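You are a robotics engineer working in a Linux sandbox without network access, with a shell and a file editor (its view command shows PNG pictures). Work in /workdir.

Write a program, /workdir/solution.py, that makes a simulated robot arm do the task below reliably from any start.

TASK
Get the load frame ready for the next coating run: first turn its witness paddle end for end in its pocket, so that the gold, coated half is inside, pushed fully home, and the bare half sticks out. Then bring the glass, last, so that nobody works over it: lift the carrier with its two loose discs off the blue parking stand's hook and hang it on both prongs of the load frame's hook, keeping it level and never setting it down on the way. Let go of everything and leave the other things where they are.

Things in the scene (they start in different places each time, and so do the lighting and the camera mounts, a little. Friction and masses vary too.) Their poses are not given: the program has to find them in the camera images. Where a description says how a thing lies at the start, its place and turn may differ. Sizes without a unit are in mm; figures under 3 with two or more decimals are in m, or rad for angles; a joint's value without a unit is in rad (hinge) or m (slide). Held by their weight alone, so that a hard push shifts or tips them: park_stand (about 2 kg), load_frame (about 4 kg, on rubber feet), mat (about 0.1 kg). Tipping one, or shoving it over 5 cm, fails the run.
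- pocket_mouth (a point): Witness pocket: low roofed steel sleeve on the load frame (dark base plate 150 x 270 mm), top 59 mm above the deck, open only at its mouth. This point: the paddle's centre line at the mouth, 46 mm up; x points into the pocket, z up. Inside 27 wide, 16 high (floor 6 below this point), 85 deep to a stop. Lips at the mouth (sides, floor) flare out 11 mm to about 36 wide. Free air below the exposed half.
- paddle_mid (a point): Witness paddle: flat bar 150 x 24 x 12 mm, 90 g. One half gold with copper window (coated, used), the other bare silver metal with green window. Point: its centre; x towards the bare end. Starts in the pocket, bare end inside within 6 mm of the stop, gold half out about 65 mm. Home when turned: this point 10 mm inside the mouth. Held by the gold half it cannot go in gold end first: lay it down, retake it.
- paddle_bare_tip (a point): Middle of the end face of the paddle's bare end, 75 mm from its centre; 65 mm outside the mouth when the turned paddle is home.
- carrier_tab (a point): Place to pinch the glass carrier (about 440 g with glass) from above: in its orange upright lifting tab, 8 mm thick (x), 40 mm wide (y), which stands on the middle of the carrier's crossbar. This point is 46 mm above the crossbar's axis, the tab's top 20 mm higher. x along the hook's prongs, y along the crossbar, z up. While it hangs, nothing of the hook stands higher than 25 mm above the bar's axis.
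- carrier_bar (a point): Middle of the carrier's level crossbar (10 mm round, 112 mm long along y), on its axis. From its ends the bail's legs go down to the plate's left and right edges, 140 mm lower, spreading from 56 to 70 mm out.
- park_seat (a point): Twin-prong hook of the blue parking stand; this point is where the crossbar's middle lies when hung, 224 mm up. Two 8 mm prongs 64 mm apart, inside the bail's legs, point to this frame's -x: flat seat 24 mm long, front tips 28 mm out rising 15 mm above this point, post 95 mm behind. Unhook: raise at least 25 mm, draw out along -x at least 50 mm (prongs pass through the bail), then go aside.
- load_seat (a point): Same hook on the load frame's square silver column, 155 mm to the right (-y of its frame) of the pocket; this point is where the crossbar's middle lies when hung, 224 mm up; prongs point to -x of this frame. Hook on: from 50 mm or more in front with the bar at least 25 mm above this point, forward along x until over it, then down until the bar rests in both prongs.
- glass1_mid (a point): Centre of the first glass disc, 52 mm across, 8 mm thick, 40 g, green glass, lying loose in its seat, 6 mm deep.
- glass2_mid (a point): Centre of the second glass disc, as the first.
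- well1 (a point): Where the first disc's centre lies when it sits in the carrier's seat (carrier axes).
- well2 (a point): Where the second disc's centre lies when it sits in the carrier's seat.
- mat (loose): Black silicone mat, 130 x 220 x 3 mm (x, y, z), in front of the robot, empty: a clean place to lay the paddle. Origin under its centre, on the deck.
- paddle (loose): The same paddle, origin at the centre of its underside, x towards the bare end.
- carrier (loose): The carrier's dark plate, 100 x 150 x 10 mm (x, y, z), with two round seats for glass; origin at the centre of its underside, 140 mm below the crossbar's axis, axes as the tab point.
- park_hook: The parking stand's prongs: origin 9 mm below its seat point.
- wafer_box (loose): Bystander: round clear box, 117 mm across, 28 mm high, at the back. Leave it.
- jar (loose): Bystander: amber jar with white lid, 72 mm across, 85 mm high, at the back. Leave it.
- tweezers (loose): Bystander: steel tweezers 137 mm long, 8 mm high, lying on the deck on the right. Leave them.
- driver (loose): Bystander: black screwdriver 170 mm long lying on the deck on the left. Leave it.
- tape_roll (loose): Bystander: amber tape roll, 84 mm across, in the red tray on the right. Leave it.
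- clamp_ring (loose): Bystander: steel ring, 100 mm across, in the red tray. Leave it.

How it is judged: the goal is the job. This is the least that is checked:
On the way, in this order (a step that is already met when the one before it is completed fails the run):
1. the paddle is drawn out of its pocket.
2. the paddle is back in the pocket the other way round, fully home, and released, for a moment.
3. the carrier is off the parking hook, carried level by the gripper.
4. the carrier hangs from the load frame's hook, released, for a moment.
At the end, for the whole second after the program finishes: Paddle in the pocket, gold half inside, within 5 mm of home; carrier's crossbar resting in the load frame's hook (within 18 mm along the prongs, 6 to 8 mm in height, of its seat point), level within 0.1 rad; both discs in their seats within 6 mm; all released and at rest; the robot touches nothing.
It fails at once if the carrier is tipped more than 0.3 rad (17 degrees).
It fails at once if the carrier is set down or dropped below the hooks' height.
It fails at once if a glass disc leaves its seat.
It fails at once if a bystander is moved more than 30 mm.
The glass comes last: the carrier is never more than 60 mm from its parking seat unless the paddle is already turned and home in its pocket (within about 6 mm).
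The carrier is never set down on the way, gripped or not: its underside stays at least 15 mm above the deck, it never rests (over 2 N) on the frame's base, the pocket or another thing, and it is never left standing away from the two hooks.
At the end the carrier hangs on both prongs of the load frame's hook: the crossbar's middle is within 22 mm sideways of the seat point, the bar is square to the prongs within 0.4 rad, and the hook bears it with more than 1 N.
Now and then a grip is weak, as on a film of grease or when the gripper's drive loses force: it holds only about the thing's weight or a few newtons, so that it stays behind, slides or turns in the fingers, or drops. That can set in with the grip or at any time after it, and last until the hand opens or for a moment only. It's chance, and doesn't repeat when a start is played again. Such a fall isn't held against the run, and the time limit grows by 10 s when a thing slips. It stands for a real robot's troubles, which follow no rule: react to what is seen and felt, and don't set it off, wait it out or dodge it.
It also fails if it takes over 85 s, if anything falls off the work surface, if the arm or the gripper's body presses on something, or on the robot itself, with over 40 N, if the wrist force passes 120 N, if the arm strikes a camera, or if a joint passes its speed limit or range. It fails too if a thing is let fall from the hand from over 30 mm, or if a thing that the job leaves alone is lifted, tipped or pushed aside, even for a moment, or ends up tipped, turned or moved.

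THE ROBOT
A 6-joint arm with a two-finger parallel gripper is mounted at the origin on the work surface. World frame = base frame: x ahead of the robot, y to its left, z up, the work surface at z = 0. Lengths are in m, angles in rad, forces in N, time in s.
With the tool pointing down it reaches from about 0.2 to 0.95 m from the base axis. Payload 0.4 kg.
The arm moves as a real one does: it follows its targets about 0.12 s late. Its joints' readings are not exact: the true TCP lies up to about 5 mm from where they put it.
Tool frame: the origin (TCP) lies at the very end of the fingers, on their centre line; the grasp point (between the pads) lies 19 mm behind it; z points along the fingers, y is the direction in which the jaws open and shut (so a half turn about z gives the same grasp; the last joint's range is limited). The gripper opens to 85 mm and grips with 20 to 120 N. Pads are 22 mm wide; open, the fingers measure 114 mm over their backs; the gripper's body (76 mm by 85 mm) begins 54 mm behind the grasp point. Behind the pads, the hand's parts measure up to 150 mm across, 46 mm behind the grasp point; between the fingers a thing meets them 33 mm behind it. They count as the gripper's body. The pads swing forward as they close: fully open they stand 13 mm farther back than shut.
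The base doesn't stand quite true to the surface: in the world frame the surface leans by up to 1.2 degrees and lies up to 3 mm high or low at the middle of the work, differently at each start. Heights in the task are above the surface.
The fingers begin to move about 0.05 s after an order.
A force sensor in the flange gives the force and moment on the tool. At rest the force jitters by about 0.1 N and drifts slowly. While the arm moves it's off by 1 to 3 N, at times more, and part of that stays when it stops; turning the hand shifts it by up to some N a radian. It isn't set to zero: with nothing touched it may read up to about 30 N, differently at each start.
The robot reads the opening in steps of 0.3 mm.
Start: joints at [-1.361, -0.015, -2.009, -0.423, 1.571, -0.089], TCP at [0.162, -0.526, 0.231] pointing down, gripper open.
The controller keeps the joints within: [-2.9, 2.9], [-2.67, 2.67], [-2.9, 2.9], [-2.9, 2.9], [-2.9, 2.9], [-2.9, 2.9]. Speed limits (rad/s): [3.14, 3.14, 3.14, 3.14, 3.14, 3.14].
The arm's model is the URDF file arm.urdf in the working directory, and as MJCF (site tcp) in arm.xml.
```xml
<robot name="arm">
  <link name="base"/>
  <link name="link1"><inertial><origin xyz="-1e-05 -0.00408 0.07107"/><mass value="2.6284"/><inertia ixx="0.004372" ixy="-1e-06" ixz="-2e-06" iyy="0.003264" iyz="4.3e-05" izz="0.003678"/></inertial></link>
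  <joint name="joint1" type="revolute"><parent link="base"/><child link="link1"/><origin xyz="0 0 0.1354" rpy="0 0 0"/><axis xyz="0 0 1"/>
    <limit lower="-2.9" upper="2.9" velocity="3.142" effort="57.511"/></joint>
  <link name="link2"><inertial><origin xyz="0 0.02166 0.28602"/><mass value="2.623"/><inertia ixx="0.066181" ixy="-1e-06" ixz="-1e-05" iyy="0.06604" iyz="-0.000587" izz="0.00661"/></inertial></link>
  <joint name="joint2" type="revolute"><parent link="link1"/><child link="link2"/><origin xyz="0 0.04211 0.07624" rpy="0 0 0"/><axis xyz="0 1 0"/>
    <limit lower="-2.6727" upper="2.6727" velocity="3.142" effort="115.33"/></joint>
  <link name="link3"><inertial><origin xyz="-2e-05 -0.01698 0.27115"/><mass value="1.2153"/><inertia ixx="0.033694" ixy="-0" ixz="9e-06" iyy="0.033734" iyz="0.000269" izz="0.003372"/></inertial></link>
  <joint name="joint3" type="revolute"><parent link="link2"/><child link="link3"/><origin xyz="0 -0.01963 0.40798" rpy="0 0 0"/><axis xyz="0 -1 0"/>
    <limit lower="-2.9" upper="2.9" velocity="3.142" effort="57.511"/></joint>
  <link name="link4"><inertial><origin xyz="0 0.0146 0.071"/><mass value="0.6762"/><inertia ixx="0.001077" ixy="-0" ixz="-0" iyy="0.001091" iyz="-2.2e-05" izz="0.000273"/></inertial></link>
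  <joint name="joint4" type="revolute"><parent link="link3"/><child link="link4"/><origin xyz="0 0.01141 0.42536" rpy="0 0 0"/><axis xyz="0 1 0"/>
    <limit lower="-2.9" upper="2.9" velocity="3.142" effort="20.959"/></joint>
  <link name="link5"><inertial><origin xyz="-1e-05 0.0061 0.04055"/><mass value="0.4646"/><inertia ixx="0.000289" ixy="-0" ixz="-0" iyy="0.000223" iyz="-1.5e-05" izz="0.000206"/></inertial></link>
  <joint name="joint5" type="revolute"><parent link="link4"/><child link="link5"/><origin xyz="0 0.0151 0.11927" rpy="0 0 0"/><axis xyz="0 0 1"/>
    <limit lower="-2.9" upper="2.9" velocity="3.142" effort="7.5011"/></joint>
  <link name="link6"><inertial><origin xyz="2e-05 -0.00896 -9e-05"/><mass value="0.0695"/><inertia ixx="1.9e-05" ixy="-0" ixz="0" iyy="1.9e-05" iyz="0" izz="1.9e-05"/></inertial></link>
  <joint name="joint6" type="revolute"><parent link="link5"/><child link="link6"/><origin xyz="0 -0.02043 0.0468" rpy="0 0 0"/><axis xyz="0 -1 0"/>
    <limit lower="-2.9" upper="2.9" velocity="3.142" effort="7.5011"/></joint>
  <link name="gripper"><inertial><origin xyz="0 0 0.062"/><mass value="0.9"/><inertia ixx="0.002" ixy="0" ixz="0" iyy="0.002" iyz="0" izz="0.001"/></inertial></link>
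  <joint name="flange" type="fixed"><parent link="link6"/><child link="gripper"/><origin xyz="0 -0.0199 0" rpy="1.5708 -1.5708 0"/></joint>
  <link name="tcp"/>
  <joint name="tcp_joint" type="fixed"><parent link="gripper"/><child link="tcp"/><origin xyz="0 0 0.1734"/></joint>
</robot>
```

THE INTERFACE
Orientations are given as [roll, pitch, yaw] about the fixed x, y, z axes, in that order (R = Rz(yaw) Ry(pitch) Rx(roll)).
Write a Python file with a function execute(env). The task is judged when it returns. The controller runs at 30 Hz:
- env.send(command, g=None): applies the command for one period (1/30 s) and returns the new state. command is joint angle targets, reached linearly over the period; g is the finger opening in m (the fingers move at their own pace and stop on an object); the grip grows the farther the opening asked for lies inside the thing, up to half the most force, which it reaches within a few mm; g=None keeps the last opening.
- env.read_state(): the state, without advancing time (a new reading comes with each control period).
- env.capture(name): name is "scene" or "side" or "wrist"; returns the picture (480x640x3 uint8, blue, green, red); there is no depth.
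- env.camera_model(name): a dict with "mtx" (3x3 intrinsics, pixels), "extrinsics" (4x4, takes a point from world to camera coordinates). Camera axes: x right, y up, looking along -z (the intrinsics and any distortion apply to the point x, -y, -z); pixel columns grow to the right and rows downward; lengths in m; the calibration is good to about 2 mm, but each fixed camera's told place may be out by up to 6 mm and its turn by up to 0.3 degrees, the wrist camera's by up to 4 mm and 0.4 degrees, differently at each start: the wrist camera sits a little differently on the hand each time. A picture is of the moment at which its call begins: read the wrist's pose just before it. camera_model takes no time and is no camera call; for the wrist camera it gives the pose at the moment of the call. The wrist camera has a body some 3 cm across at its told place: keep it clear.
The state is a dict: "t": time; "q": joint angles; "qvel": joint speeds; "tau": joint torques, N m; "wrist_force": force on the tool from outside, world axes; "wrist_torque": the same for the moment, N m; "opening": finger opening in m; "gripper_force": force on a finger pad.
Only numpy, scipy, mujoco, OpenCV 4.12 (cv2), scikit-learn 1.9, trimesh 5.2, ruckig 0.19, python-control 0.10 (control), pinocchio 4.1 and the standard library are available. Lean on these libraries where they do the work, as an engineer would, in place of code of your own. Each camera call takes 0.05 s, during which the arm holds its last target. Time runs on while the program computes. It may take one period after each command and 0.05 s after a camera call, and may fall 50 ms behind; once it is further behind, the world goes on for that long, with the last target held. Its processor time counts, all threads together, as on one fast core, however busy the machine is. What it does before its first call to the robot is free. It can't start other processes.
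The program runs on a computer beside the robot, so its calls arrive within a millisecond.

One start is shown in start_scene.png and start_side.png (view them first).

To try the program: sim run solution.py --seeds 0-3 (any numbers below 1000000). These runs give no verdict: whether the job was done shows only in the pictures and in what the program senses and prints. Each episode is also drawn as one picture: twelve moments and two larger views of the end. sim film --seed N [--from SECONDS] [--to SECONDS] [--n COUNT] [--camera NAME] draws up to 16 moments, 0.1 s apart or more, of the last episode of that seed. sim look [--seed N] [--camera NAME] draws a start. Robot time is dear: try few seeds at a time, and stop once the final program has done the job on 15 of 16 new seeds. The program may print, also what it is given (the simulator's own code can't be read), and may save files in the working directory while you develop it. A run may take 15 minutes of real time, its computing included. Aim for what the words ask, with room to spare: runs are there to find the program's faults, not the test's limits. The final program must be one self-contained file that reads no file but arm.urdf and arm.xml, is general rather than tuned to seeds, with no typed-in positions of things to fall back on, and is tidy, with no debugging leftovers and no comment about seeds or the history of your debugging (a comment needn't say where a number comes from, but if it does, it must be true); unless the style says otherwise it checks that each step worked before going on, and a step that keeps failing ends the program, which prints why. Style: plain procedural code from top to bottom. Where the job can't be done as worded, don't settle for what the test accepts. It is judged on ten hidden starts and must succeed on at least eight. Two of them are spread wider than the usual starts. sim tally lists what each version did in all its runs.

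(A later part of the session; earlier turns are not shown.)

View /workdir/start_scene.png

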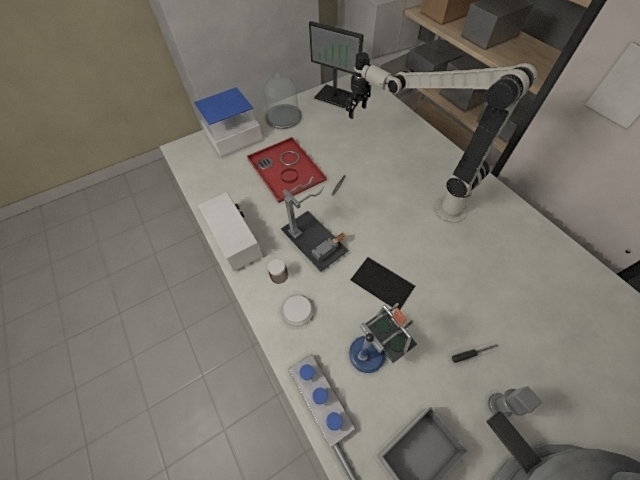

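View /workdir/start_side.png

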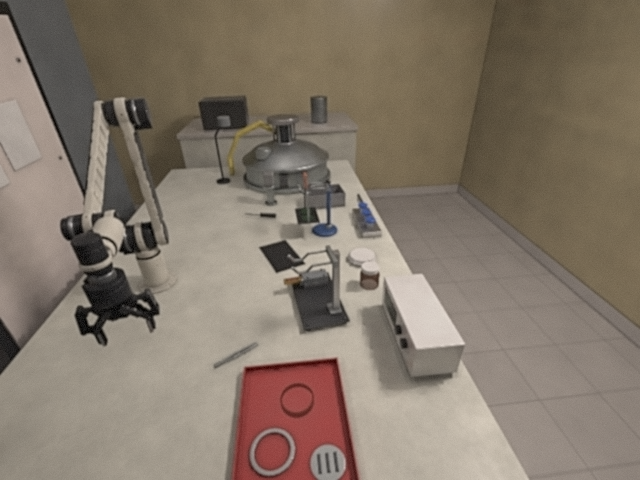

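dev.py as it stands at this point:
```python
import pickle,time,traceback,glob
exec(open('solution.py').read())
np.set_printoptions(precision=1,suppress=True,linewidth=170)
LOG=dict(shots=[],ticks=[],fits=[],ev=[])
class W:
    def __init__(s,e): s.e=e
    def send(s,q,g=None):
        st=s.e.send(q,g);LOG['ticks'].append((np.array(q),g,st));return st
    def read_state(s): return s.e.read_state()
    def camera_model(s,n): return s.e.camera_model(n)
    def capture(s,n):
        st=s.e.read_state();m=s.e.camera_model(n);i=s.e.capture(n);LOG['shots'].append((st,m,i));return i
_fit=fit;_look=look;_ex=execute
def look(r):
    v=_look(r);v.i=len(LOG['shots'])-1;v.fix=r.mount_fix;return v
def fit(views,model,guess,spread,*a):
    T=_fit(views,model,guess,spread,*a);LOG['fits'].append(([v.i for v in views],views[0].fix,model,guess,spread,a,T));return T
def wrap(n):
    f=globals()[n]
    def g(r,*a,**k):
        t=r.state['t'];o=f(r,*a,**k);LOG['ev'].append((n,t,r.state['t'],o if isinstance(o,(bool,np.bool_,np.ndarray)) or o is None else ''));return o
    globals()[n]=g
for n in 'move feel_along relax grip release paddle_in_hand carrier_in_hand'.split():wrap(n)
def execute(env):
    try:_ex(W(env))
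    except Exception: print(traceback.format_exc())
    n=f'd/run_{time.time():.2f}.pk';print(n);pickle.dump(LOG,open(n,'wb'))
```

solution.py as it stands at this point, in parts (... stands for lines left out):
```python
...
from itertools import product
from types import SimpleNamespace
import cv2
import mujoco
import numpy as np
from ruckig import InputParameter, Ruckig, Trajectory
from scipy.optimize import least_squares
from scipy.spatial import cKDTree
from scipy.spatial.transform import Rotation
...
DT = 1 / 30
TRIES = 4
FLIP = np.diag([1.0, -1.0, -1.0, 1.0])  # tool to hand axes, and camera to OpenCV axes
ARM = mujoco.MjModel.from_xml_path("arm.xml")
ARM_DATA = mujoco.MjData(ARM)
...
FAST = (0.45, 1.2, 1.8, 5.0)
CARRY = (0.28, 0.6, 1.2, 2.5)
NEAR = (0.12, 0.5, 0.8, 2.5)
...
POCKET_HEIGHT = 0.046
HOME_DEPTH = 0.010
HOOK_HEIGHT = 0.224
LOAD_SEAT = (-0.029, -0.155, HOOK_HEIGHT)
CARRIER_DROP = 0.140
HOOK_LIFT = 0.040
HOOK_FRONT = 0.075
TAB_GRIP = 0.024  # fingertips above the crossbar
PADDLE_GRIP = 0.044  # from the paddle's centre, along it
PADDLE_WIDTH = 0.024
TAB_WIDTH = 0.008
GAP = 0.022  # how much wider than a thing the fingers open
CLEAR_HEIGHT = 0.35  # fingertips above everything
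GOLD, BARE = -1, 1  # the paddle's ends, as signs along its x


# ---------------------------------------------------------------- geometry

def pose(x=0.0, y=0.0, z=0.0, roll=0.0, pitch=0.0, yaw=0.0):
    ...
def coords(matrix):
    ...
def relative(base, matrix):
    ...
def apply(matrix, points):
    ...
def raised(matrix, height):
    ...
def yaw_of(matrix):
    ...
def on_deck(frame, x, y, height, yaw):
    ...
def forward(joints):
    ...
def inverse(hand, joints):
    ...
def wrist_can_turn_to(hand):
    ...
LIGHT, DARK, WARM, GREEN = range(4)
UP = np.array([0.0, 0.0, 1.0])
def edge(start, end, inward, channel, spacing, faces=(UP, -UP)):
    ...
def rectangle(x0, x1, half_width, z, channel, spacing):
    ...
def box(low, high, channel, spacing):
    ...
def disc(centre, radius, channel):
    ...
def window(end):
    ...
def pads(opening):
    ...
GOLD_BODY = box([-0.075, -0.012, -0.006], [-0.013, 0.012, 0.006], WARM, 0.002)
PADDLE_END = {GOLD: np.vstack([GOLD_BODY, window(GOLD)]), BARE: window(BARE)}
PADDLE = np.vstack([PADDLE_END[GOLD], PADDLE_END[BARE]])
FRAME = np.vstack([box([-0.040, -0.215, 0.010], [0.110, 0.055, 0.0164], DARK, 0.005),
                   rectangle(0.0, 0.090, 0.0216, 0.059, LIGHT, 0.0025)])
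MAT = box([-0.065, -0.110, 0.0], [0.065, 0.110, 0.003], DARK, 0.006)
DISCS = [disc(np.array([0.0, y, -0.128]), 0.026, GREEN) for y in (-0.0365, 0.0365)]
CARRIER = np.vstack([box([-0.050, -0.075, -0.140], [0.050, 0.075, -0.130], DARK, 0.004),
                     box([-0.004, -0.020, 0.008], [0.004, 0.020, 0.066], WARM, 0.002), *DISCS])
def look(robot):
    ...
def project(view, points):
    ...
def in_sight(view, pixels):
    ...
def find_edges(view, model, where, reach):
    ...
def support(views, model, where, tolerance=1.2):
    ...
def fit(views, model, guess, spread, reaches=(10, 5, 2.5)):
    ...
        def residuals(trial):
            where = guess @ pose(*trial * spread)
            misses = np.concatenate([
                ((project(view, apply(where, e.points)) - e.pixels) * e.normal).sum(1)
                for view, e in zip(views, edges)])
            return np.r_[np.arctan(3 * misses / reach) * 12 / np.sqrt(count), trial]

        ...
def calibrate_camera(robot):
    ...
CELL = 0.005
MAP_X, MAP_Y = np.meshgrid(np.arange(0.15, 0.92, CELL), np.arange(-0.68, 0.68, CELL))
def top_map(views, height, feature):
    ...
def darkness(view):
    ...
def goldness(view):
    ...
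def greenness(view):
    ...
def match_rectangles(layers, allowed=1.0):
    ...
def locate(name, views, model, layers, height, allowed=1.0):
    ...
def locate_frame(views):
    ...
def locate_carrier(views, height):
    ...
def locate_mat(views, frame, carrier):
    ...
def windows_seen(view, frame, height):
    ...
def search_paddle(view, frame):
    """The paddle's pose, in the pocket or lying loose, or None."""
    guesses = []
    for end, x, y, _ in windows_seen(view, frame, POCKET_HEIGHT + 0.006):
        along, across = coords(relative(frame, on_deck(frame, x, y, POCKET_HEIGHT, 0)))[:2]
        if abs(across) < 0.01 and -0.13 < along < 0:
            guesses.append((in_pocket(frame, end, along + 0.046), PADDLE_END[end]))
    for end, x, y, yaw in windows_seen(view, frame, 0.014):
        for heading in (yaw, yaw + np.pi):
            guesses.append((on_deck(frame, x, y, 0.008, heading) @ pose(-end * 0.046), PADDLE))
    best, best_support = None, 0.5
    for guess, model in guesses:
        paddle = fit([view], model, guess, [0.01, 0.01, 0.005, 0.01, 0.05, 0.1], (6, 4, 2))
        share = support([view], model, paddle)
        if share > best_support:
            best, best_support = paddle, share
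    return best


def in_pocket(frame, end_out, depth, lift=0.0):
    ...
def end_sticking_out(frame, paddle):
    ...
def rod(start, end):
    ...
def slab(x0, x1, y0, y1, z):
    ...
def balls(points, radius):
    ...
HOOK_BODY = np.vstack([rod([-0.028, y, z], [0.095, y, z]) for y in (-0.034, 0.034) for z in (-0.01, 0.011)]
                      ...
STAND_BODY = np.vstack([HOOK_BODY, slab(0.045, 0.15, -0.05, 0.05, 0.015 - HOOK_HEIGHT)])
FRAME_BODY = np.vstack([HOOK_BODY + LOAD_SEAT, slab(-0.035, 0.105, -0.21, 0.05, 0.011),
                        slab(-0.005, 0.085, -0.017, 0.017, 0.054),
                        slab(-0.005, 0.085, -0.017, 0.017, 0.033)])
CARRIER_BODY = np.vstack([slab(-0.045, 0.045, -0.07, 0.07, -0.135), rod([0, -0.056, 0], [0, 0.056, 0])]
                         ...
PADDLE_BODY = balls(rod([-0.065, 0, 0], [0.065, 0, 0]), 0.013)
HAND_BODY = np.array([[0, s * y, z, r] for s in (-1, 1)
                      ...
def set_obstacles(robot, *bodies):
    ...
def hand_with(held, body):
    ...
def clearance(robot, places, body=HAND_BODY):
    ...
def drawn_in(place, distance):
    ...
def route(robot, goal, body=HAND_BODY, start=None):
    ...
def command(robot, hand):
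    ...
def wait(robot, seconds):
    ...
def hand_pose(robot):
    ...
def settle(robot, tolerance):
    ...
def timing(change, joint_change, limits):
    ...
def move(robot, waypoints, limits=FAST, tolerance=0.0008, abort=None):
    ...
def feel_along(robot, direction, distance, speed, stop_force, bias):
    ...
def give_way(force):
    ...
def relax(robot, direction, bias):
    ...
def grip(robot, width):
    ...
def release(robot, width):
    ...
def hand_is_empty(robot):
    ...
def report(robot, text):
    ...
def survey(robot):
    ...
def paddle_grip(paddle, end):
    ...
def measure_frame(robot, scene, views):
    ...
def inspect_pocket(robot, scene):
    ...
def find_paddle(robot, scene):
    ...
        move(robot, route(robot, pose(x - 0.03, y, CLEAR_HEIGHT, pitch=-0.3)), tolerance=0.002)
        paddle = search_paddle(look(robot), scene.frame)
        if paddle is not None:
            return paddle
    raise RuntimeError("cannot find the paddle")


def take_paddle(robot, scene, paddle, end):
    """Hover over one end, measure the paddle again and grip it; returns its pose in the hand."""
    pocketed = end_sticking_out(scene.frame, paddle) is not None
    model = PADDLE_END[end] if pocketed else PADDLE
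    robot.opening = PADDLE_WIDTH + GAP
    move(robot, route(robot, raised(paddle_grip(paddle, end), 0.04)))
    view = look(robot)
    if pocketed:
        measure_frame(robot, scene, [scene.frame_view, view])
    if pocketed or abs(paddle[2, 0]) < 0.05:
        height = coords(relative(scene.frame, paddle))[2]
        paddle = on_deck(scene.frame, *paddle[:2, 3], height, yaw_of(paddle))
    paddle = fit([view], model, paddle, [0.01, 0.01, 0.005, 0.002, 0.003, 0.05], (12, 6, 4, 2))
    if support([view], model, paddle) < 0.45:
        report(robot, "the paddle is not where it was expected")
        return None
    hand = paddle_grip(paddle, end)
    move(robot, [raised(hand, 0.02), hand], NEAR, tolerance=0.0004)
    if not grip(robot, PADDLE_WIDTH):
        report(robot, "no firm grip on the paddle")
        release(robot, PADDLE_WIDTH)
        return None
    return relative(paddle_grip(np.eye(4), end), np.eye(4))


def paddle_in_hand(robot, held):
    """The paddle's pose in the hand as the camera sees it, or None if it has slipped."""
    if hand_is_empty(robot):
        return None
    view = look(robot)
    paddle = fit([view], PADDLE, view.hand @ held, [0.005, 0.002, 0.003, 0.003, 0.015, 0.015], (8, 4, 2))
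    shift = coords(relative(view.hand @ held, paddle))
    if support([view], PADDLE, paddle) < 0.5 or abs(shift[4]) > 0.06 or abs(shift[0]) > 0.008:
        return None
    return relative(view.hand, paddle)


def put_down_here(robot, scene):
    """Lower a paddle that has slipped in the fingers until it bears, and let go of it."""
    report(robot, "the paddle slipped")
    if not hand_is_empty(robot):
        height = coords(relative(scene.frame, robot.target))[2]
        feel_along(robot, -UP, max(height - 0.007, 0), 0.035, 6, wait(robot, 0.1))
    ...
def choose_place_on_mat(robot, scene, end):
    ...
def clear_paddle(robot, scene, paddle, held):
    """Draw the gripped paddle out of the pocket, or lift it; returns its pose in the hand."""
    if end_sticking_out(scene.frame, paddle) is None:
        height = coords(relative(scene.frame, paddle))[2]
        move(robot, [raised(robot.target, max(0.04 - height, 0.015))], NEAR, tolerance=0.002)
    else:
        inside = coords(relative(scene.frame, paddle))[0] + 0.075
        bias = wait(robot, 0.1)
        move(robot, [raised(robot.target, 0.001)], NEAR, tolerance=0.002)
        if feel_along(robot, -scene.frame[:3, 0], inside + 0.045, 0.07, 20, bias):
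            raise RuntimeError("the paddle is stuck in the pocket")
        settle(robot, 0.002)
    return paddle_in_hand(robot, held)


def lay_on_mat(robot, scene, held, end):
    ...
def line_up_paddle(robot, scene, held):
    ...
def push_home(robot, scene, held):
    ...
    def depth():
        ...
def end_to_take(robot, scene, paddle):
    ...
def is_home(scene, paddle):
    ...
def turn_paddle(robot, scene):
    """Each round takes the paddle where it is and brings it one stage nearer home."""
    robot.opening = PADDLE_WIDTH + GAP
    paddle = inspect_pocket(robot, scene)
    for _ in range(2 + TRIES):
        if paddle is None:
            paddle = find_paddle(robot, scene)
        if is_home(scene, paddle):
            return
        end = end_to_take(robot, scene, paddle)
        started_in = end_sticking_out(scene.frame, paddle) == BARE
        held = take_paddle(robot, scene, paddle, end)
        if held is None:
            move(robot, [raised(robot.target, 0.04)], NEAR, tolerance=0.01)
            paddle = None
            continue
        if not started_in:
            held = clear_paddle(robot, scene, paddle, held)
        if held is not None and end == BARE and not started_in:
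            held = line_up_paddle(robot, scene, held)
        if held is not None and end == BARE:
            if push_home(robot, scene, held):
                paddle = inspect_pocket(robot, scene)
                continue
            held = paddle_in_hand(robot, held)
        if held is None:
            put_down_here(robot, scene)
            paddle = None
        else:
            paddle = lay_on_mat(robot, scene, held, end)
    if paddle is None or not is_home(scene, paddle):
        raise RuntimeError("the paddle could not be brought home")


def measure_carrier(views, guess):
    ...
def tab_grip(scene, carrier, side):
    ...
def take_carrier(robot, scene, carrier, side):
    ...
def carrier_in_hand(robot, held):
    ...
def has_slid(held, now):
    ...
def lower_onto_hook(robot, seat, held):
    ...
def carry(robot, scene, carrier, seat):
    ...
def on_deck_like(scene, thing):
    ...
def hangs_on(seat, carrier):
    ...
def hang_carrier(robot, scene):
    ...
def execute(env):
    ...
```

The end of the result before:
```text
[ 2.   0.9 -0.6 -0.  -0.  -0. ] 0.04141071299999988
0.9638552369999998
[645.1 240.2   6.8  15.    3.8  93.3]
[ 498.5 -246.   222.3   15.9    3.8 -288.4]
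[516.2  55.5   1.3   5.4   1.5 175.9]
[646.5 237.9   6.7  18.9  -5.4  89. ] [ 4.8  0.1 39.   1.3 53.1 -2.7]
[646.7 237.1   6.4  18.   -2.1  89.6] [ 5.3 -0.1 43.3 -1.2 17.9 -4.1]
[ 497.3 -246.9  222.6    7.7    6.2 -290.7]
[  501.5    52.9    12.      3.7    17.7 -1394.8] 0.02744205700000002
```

```bash
cd /workdir; cat > ed.py <<'E'
import re
class Ed:
    def __init__(s): s.s=open('/workdir/solution.py').read()
    def rep(s,a,b):
        assert s.s.count(a)==1,(s.s.count(a),a); s.s=s.s.replace(a,b)
    def fn(s,name,new):
        m=re.search(r'^def '+name+r'\(.*?(?=^\S(?!.*\Z)|\Z)'.replace('(?!.*\\Z)',''),s.s[0:],re.S|re.M); assert m,name
        s.s=s.s[:m.start()]+(new.strip('\n')+'\n\n\n' if new else '')+s.s[m.end():]
    def save(s): open('/workdir/solution.py','w').write(s.s.rstrip()+'\n')
E
python - <<'E'
import sys;sys.path.insert(0,'/workdir')
from ed import Ed
e=Ed()
e.rep("0.00925","0.00934");e.rep("0.00745","0.00752")
e.rep("* 12 / np.sqrt(count)","* 5 / np.sqrt(count)")
e.rep("[0.01, 0.01, 0.005, 0.01, 0.05, 0.1], (6, 4, 2)","[0.01, 0.01, 0.001, 0.005, 0.01, 0.1], (6, 4, 2)")
e.fn('take_paddle','''
def take_paddle(robot, scene, paddle, end):
    """Hover over one end, measure the paddle again and grip it; returns its pose in the hand."""
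    pocketed = end_sticking_out(scene.frame, paddle) is not None
    model = PADDLE_END[end] if pocketed else PADDLE
    robot.opening = PADDLE_WIDTH + GAP
    move(robot, route(robot, raised(paddle_grip(paddle, end), 0.04)))
    view = look(robot)
    if pocketed:
        measure_frame(robot, scene, [scene.frame_view, view])
    height = POCKET_HEIGHT if pocketed else coords(relative(scene.frame, paddle))[2]
    paddle = on_deck(scene.frame, *paddle[:2, 3], height, yaw_of(paddle))
    paddle = fit([view], model, paddle, [0.01, 0.01, 1e-4, 1e-4, 1e-4, 0.05], (12, 6, 4, 2))
    if support([view], model, paddle, 2) < 0.45:
        report(robot, "the paddle is not where it was expected")
        return None
    hand = paddle_grip(paddle, end)
    if not pocketed:
        move(robot, [raised(hand, 0.02), raised(hand, 0.002)], NEAR)
        bias = wait(robot, 0.1)
        if not feel_along(robot, -UP, 0.014, 0.012, 4, bias):
            raise RuntimeError("the fingers do not meet the surface beside the paddle")
        print('touch', (hand_pose(robot)[2,3]+0.0048-hand[2,3])*1e3)
        hand[2, 3] = hand_pose(robot)[2, 3] + 0.002 + PAD_SWING
    move(robot, [raised(hand, 0.02)] * pocketed + [hand], NEAR, tolerance=0.0004)
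    if not grip(robot, PADDLE_WIDTH):
        report(robot, "no firm grip on the paddle")
        release(robot, PADDLE_WIDTH)
        return None
    held = np.linalg.inv(paddle_grip(np.eye(4), end))
    view = look(robot)
    seen = fit([view], model, view.hand @ held, [0.005, 0.002, 1e-4, 1e-4, 1e-4, 0.015], (8, 4, 2))
    held = relative(view.hand, seen)
    scene.gripped = fit([view], model, seen, IN_HAND_SPREAD, (4, 2))
    scene.sight_error = relative(scene.gripped, seen)
    return held
''')
e.fn('paddle_in_hand','''
def paddle_in_hand(robot, held):
    """The paddle's pose in the hand as the camera sees it, or None if it has slipped."""
    if hand_is_empty(robot):
        return None
    view = look(robot)
    paddle = fit([view], PADDLE, view.hand @ held, IN_HAND_SPREAD, (8, 4, 2))
    shift = coords(relative(view.hand @ held, paddle))
    print('inhand', shift*1e3, support([view], PADDLE, paddle))
    if support([view], PADDLE, paddle) < 0.5 or abs(shift[4]) > 0.06 or abs(shift[0]) > 0.008:
        return None
    return held
''')
e.rep("GAP = 0.022 ","PAD_SWING = 0.0028  # how far the fingertips stand back when open around the paddle\nIN_HAND_SPREAD = (0.005, 0.002, 0.003, 0.003, 0.03, 0.015)\nGAP = 0.022 ")
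e.save()
E
sim run dev.py --seeds 0; python an.py -1
```

View /workdir/d/m.png

View /workdir/d/pl.png

```text
seed 0: ran (49.37 s, 0.63 s of it while the program computed)
  peaks (forces smoothed over 0.04 s; joint_speed as a share of its limit): {'wrist_N': 22.26, 'joint_speed': 0.64}
  printed:
      4.5 s  found the load frame, the carrier and the mat
    inhand [-0.7  0.2 -1.7  0.1 24.4  4.9] 0.6201923076923077
    inhand [ -0.1   0.2   1.5   0.  -20.3   8.9] 0.7029702970297029
     16.5 s  the paddle lies on the mat
    touch 3.0037436921443295
    inhand [  0.3  -0.1  -2.5   0.1 -15.7   1.8] 0.6929824561403509
    inhand [ 0.  -0.1 -2.2  0.   5.9 -1.3] 0.7224669603524229
     35.0 s  the paddle is turned and home
     48.0 s  the carrier hangs on the load frame
    d/run_1799217445.80.pk
seed 0 drawn, picture: /workdir/pics/film_3_0.png
1 run
[0] t=0.0 38 0.82 [  161.4  -521.5   229.3     3.      7.2 -1270.3] d [ 1.  -0.9  0.5  0.   0.   0. ]
[1, 2, 3] t=4.5 446 0.92 [687.2 163.9   5.9   5.9   1.9  89.6] d [-2.9 -0.9  5.9  5.9  1.9  2.3]
[1, 2, 3] t=4.5 532 0.67 [ 498.5 -245.4  223.    12.8    3.6 -284.4] d [ -0.1  -5.6  -1.   12.8   3.6 -22.6]
[1, 2, 3] t=4.5 240 0.93 [516.   55.8   0.6  -0.6  -0.6 176.4] d [ 1.2  0.6  0.6 -0.6 -0.6  1.9]
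[4] t=6.7 446 0.89 [646.6 237.5   7.1  16.2  -3.9  89.8] d [ 1.1 -3.   0.7 10.3 -5.8  0.3]
[4] t=6.7 310 0.94 [652.5 237.3  52.6  16.2  -6.4  85.7] d [-0.2 -0.  -0.5 -0.1 -2.6 -4.1]
[4] t=6.7 424 0.33 [642.7 239.3  15.2  16.5  -3.4  89.2] d [ 2.9  1.4  0.1  0.3  0.5 -1.5]
[4] t=6.7 424 0.27 [  548.1   231.     14.9   -16.5     4.1 -3053.6] d [ 0.1 -1.7  0.2 -0.3  0.3 -2.7]
[4, 5] t=7.8 446 0.79 [645.8 237.7   4.5  21.6  -0.8  88.6] d [-0.8  0.2 -2.6  5.4  3.  -1.3]
[5] t=7.8 310 0.89 [651.7 236.5  50.5  21.6  -0.7  81.3] d [-0.9 -0.8  0.  -0.   0.  -4.4]
[6] t=9.4 310 0.77 [652.2 236.3  50.8  21.6  -1.6  73.2] d [ 0.2 -0.1  0.   0.   0.  -6. ]
[6] t=9.4 310 0.84 [652.8 236.3  51.8  21.7   2.4  73.2] d [ 0.6 -0.1  1.   0.1  3.9 -0.1]
[7] t=11.9 424 0.62 [526.2 226.   49.6  24.   24.6  80.9] d [-0.7  0.2 -1.7  0.1 24.4  4.9]
[8] t=13.8 424 0.70 [  501.8    52.5    46.4     2.9    -1.4 -1383.2] d [ -0.1   0.2   1.5   0.  -20.3   8.9]
[9] t=19.2 424 0.72 [  500.6    52.7    11.7     2.9    21.5 -1383.8] d [ 0.3 -0.8 -0.  -0.  -0.  10. ]
[10] t=22.5 424 0.56 [  500.9    52.9    15.1     3.6    21.5 -1384.8] d [-0.1  0.2 -0.   0.  -0.  -1.5]
[10] t=22.5 424 0.64 [  500.9    52.6    14.5     3.7    -4.  -1383. ] d [  0.3  -0.1  -0.6   0.1 -25.5   1.9]
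[11] t=23.2 424 0.69 [  501.     52.6    40.6     4.      5.2 -1383.9] d [  0.3  -0.1  -2.5   0.1 -15.7   1.8]
[12] t=25.3 424 0.72 [  521.5   226.     50.9   -26.2     8.5 -3051.7] d [ 0.  -0.1 -2.2  0.   5.9 -1.3]
[13] t=34.0 446 0.89 [646.5 237.7   6.9  18.   -3.   89.3] d [ 0.7 -0.   2.4 -3.6 -2.2  0.7]
[14] t=35.0 114 0.70 [  656.5   240.     52.6   -18.      4.7 -3054.7] d [ 0.5 -2.3 -0.3  0.1  1.7 -2.4]
[14] t=35.0 424 0.24 [565.9 233.6  14.9  18.1  -3.6  86.4] d [ 1.3 -0.4  0.1  0.  -0.6  3. ]
[14] t=35.0 424 0.24 [  657.3   241.5    15.2   -18.1     2.3 -3054.8] d [-1.   0.1  0.1 -0.  -0.7  3.4]
[15] t=37.4 532 0.70 [ 497.8 -246.5  223.7    6.9    7.4 -288.8] d [-0.3 -1.3  0.8 -6.   3.7 -4.5]
[15, 16] t=38.3 532 0.71 [ 498.  -246.5  223.8    6.6    7.7 -288.1] d [ 0.1  0.   0.  -0.2  0.3  0.7]
[17] t=40.7 532 0.79 [ 498.6 -245.9  260.5    2.4   12.6 -286.6] d [  0.6   0.8   0.3 -15.7   8.4   1.1]
[18] t=43.4 532 0.50 [555.1  69.1 269.6   5.2  -0.4  83.6] d [  0.1   0.6   2.1 -10.9   1.6  -5.8]
[19] t=48.0 532 0.55 [631.7  73.9 225.9  11.8  16.2  79.9] d [ 0.3 -2.8 -2.  -6.3 19.1 -9.7]
move 0.0-2.1 | move 2.1-3.3 | move 3.3-4.5 | move 4.5-6.7 | move 6.7-7.8 | move 7.8-8.9 | grip 8.9-9.4 True | move 9.6-9.8 | feel_along 9.8-11.8 False | paddle_in_hand 11.9-11.9 | move 11.9-13.8 | paddle_in_hand 13.8-13.8 | move 13.8-14.5 | feel_along 14.6-15.2 True | relax 15.2-15.8 | release 15.8-16.0 | move 16.0-16.5 | move 16.5-19.2 | move 19.2-20.2 | feel_along 20.3-20.7 True | move 20.7-21.9 | grip 21.9-22.5 True | move 22.5-23.2 | paddle_in_hand 23.2-23.2 | move 23.2-25.3 | paddle_in_hand 25.3-25.3 | move 25.3-26.4 | feel_along 26.5-27.5 False | feel_along 27.5-30.1 False | feel_along 30.1-31.2 True | relax 31.2-31.9 | release 31.9-32.1 | move 32.1-32.9 | move 32.9-34.0 | move 34.0-35.0 | move 35.0-37.4 | move 37.4-38.3 | move 38.3-39.4 | grip 39.4-40.0 True | move 40.0-40.7 | carrier_in_hand 40.7-40.7 | move 40.7-43.4 | carrier_in_hand 43.4-43.4 | move 43.4-44.9 | feel_along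 45.0-46.1 True | relax 46.1-46.8 | release 46.8-47.0 | release 47.0-47.0 | move 47.0-48.0
```

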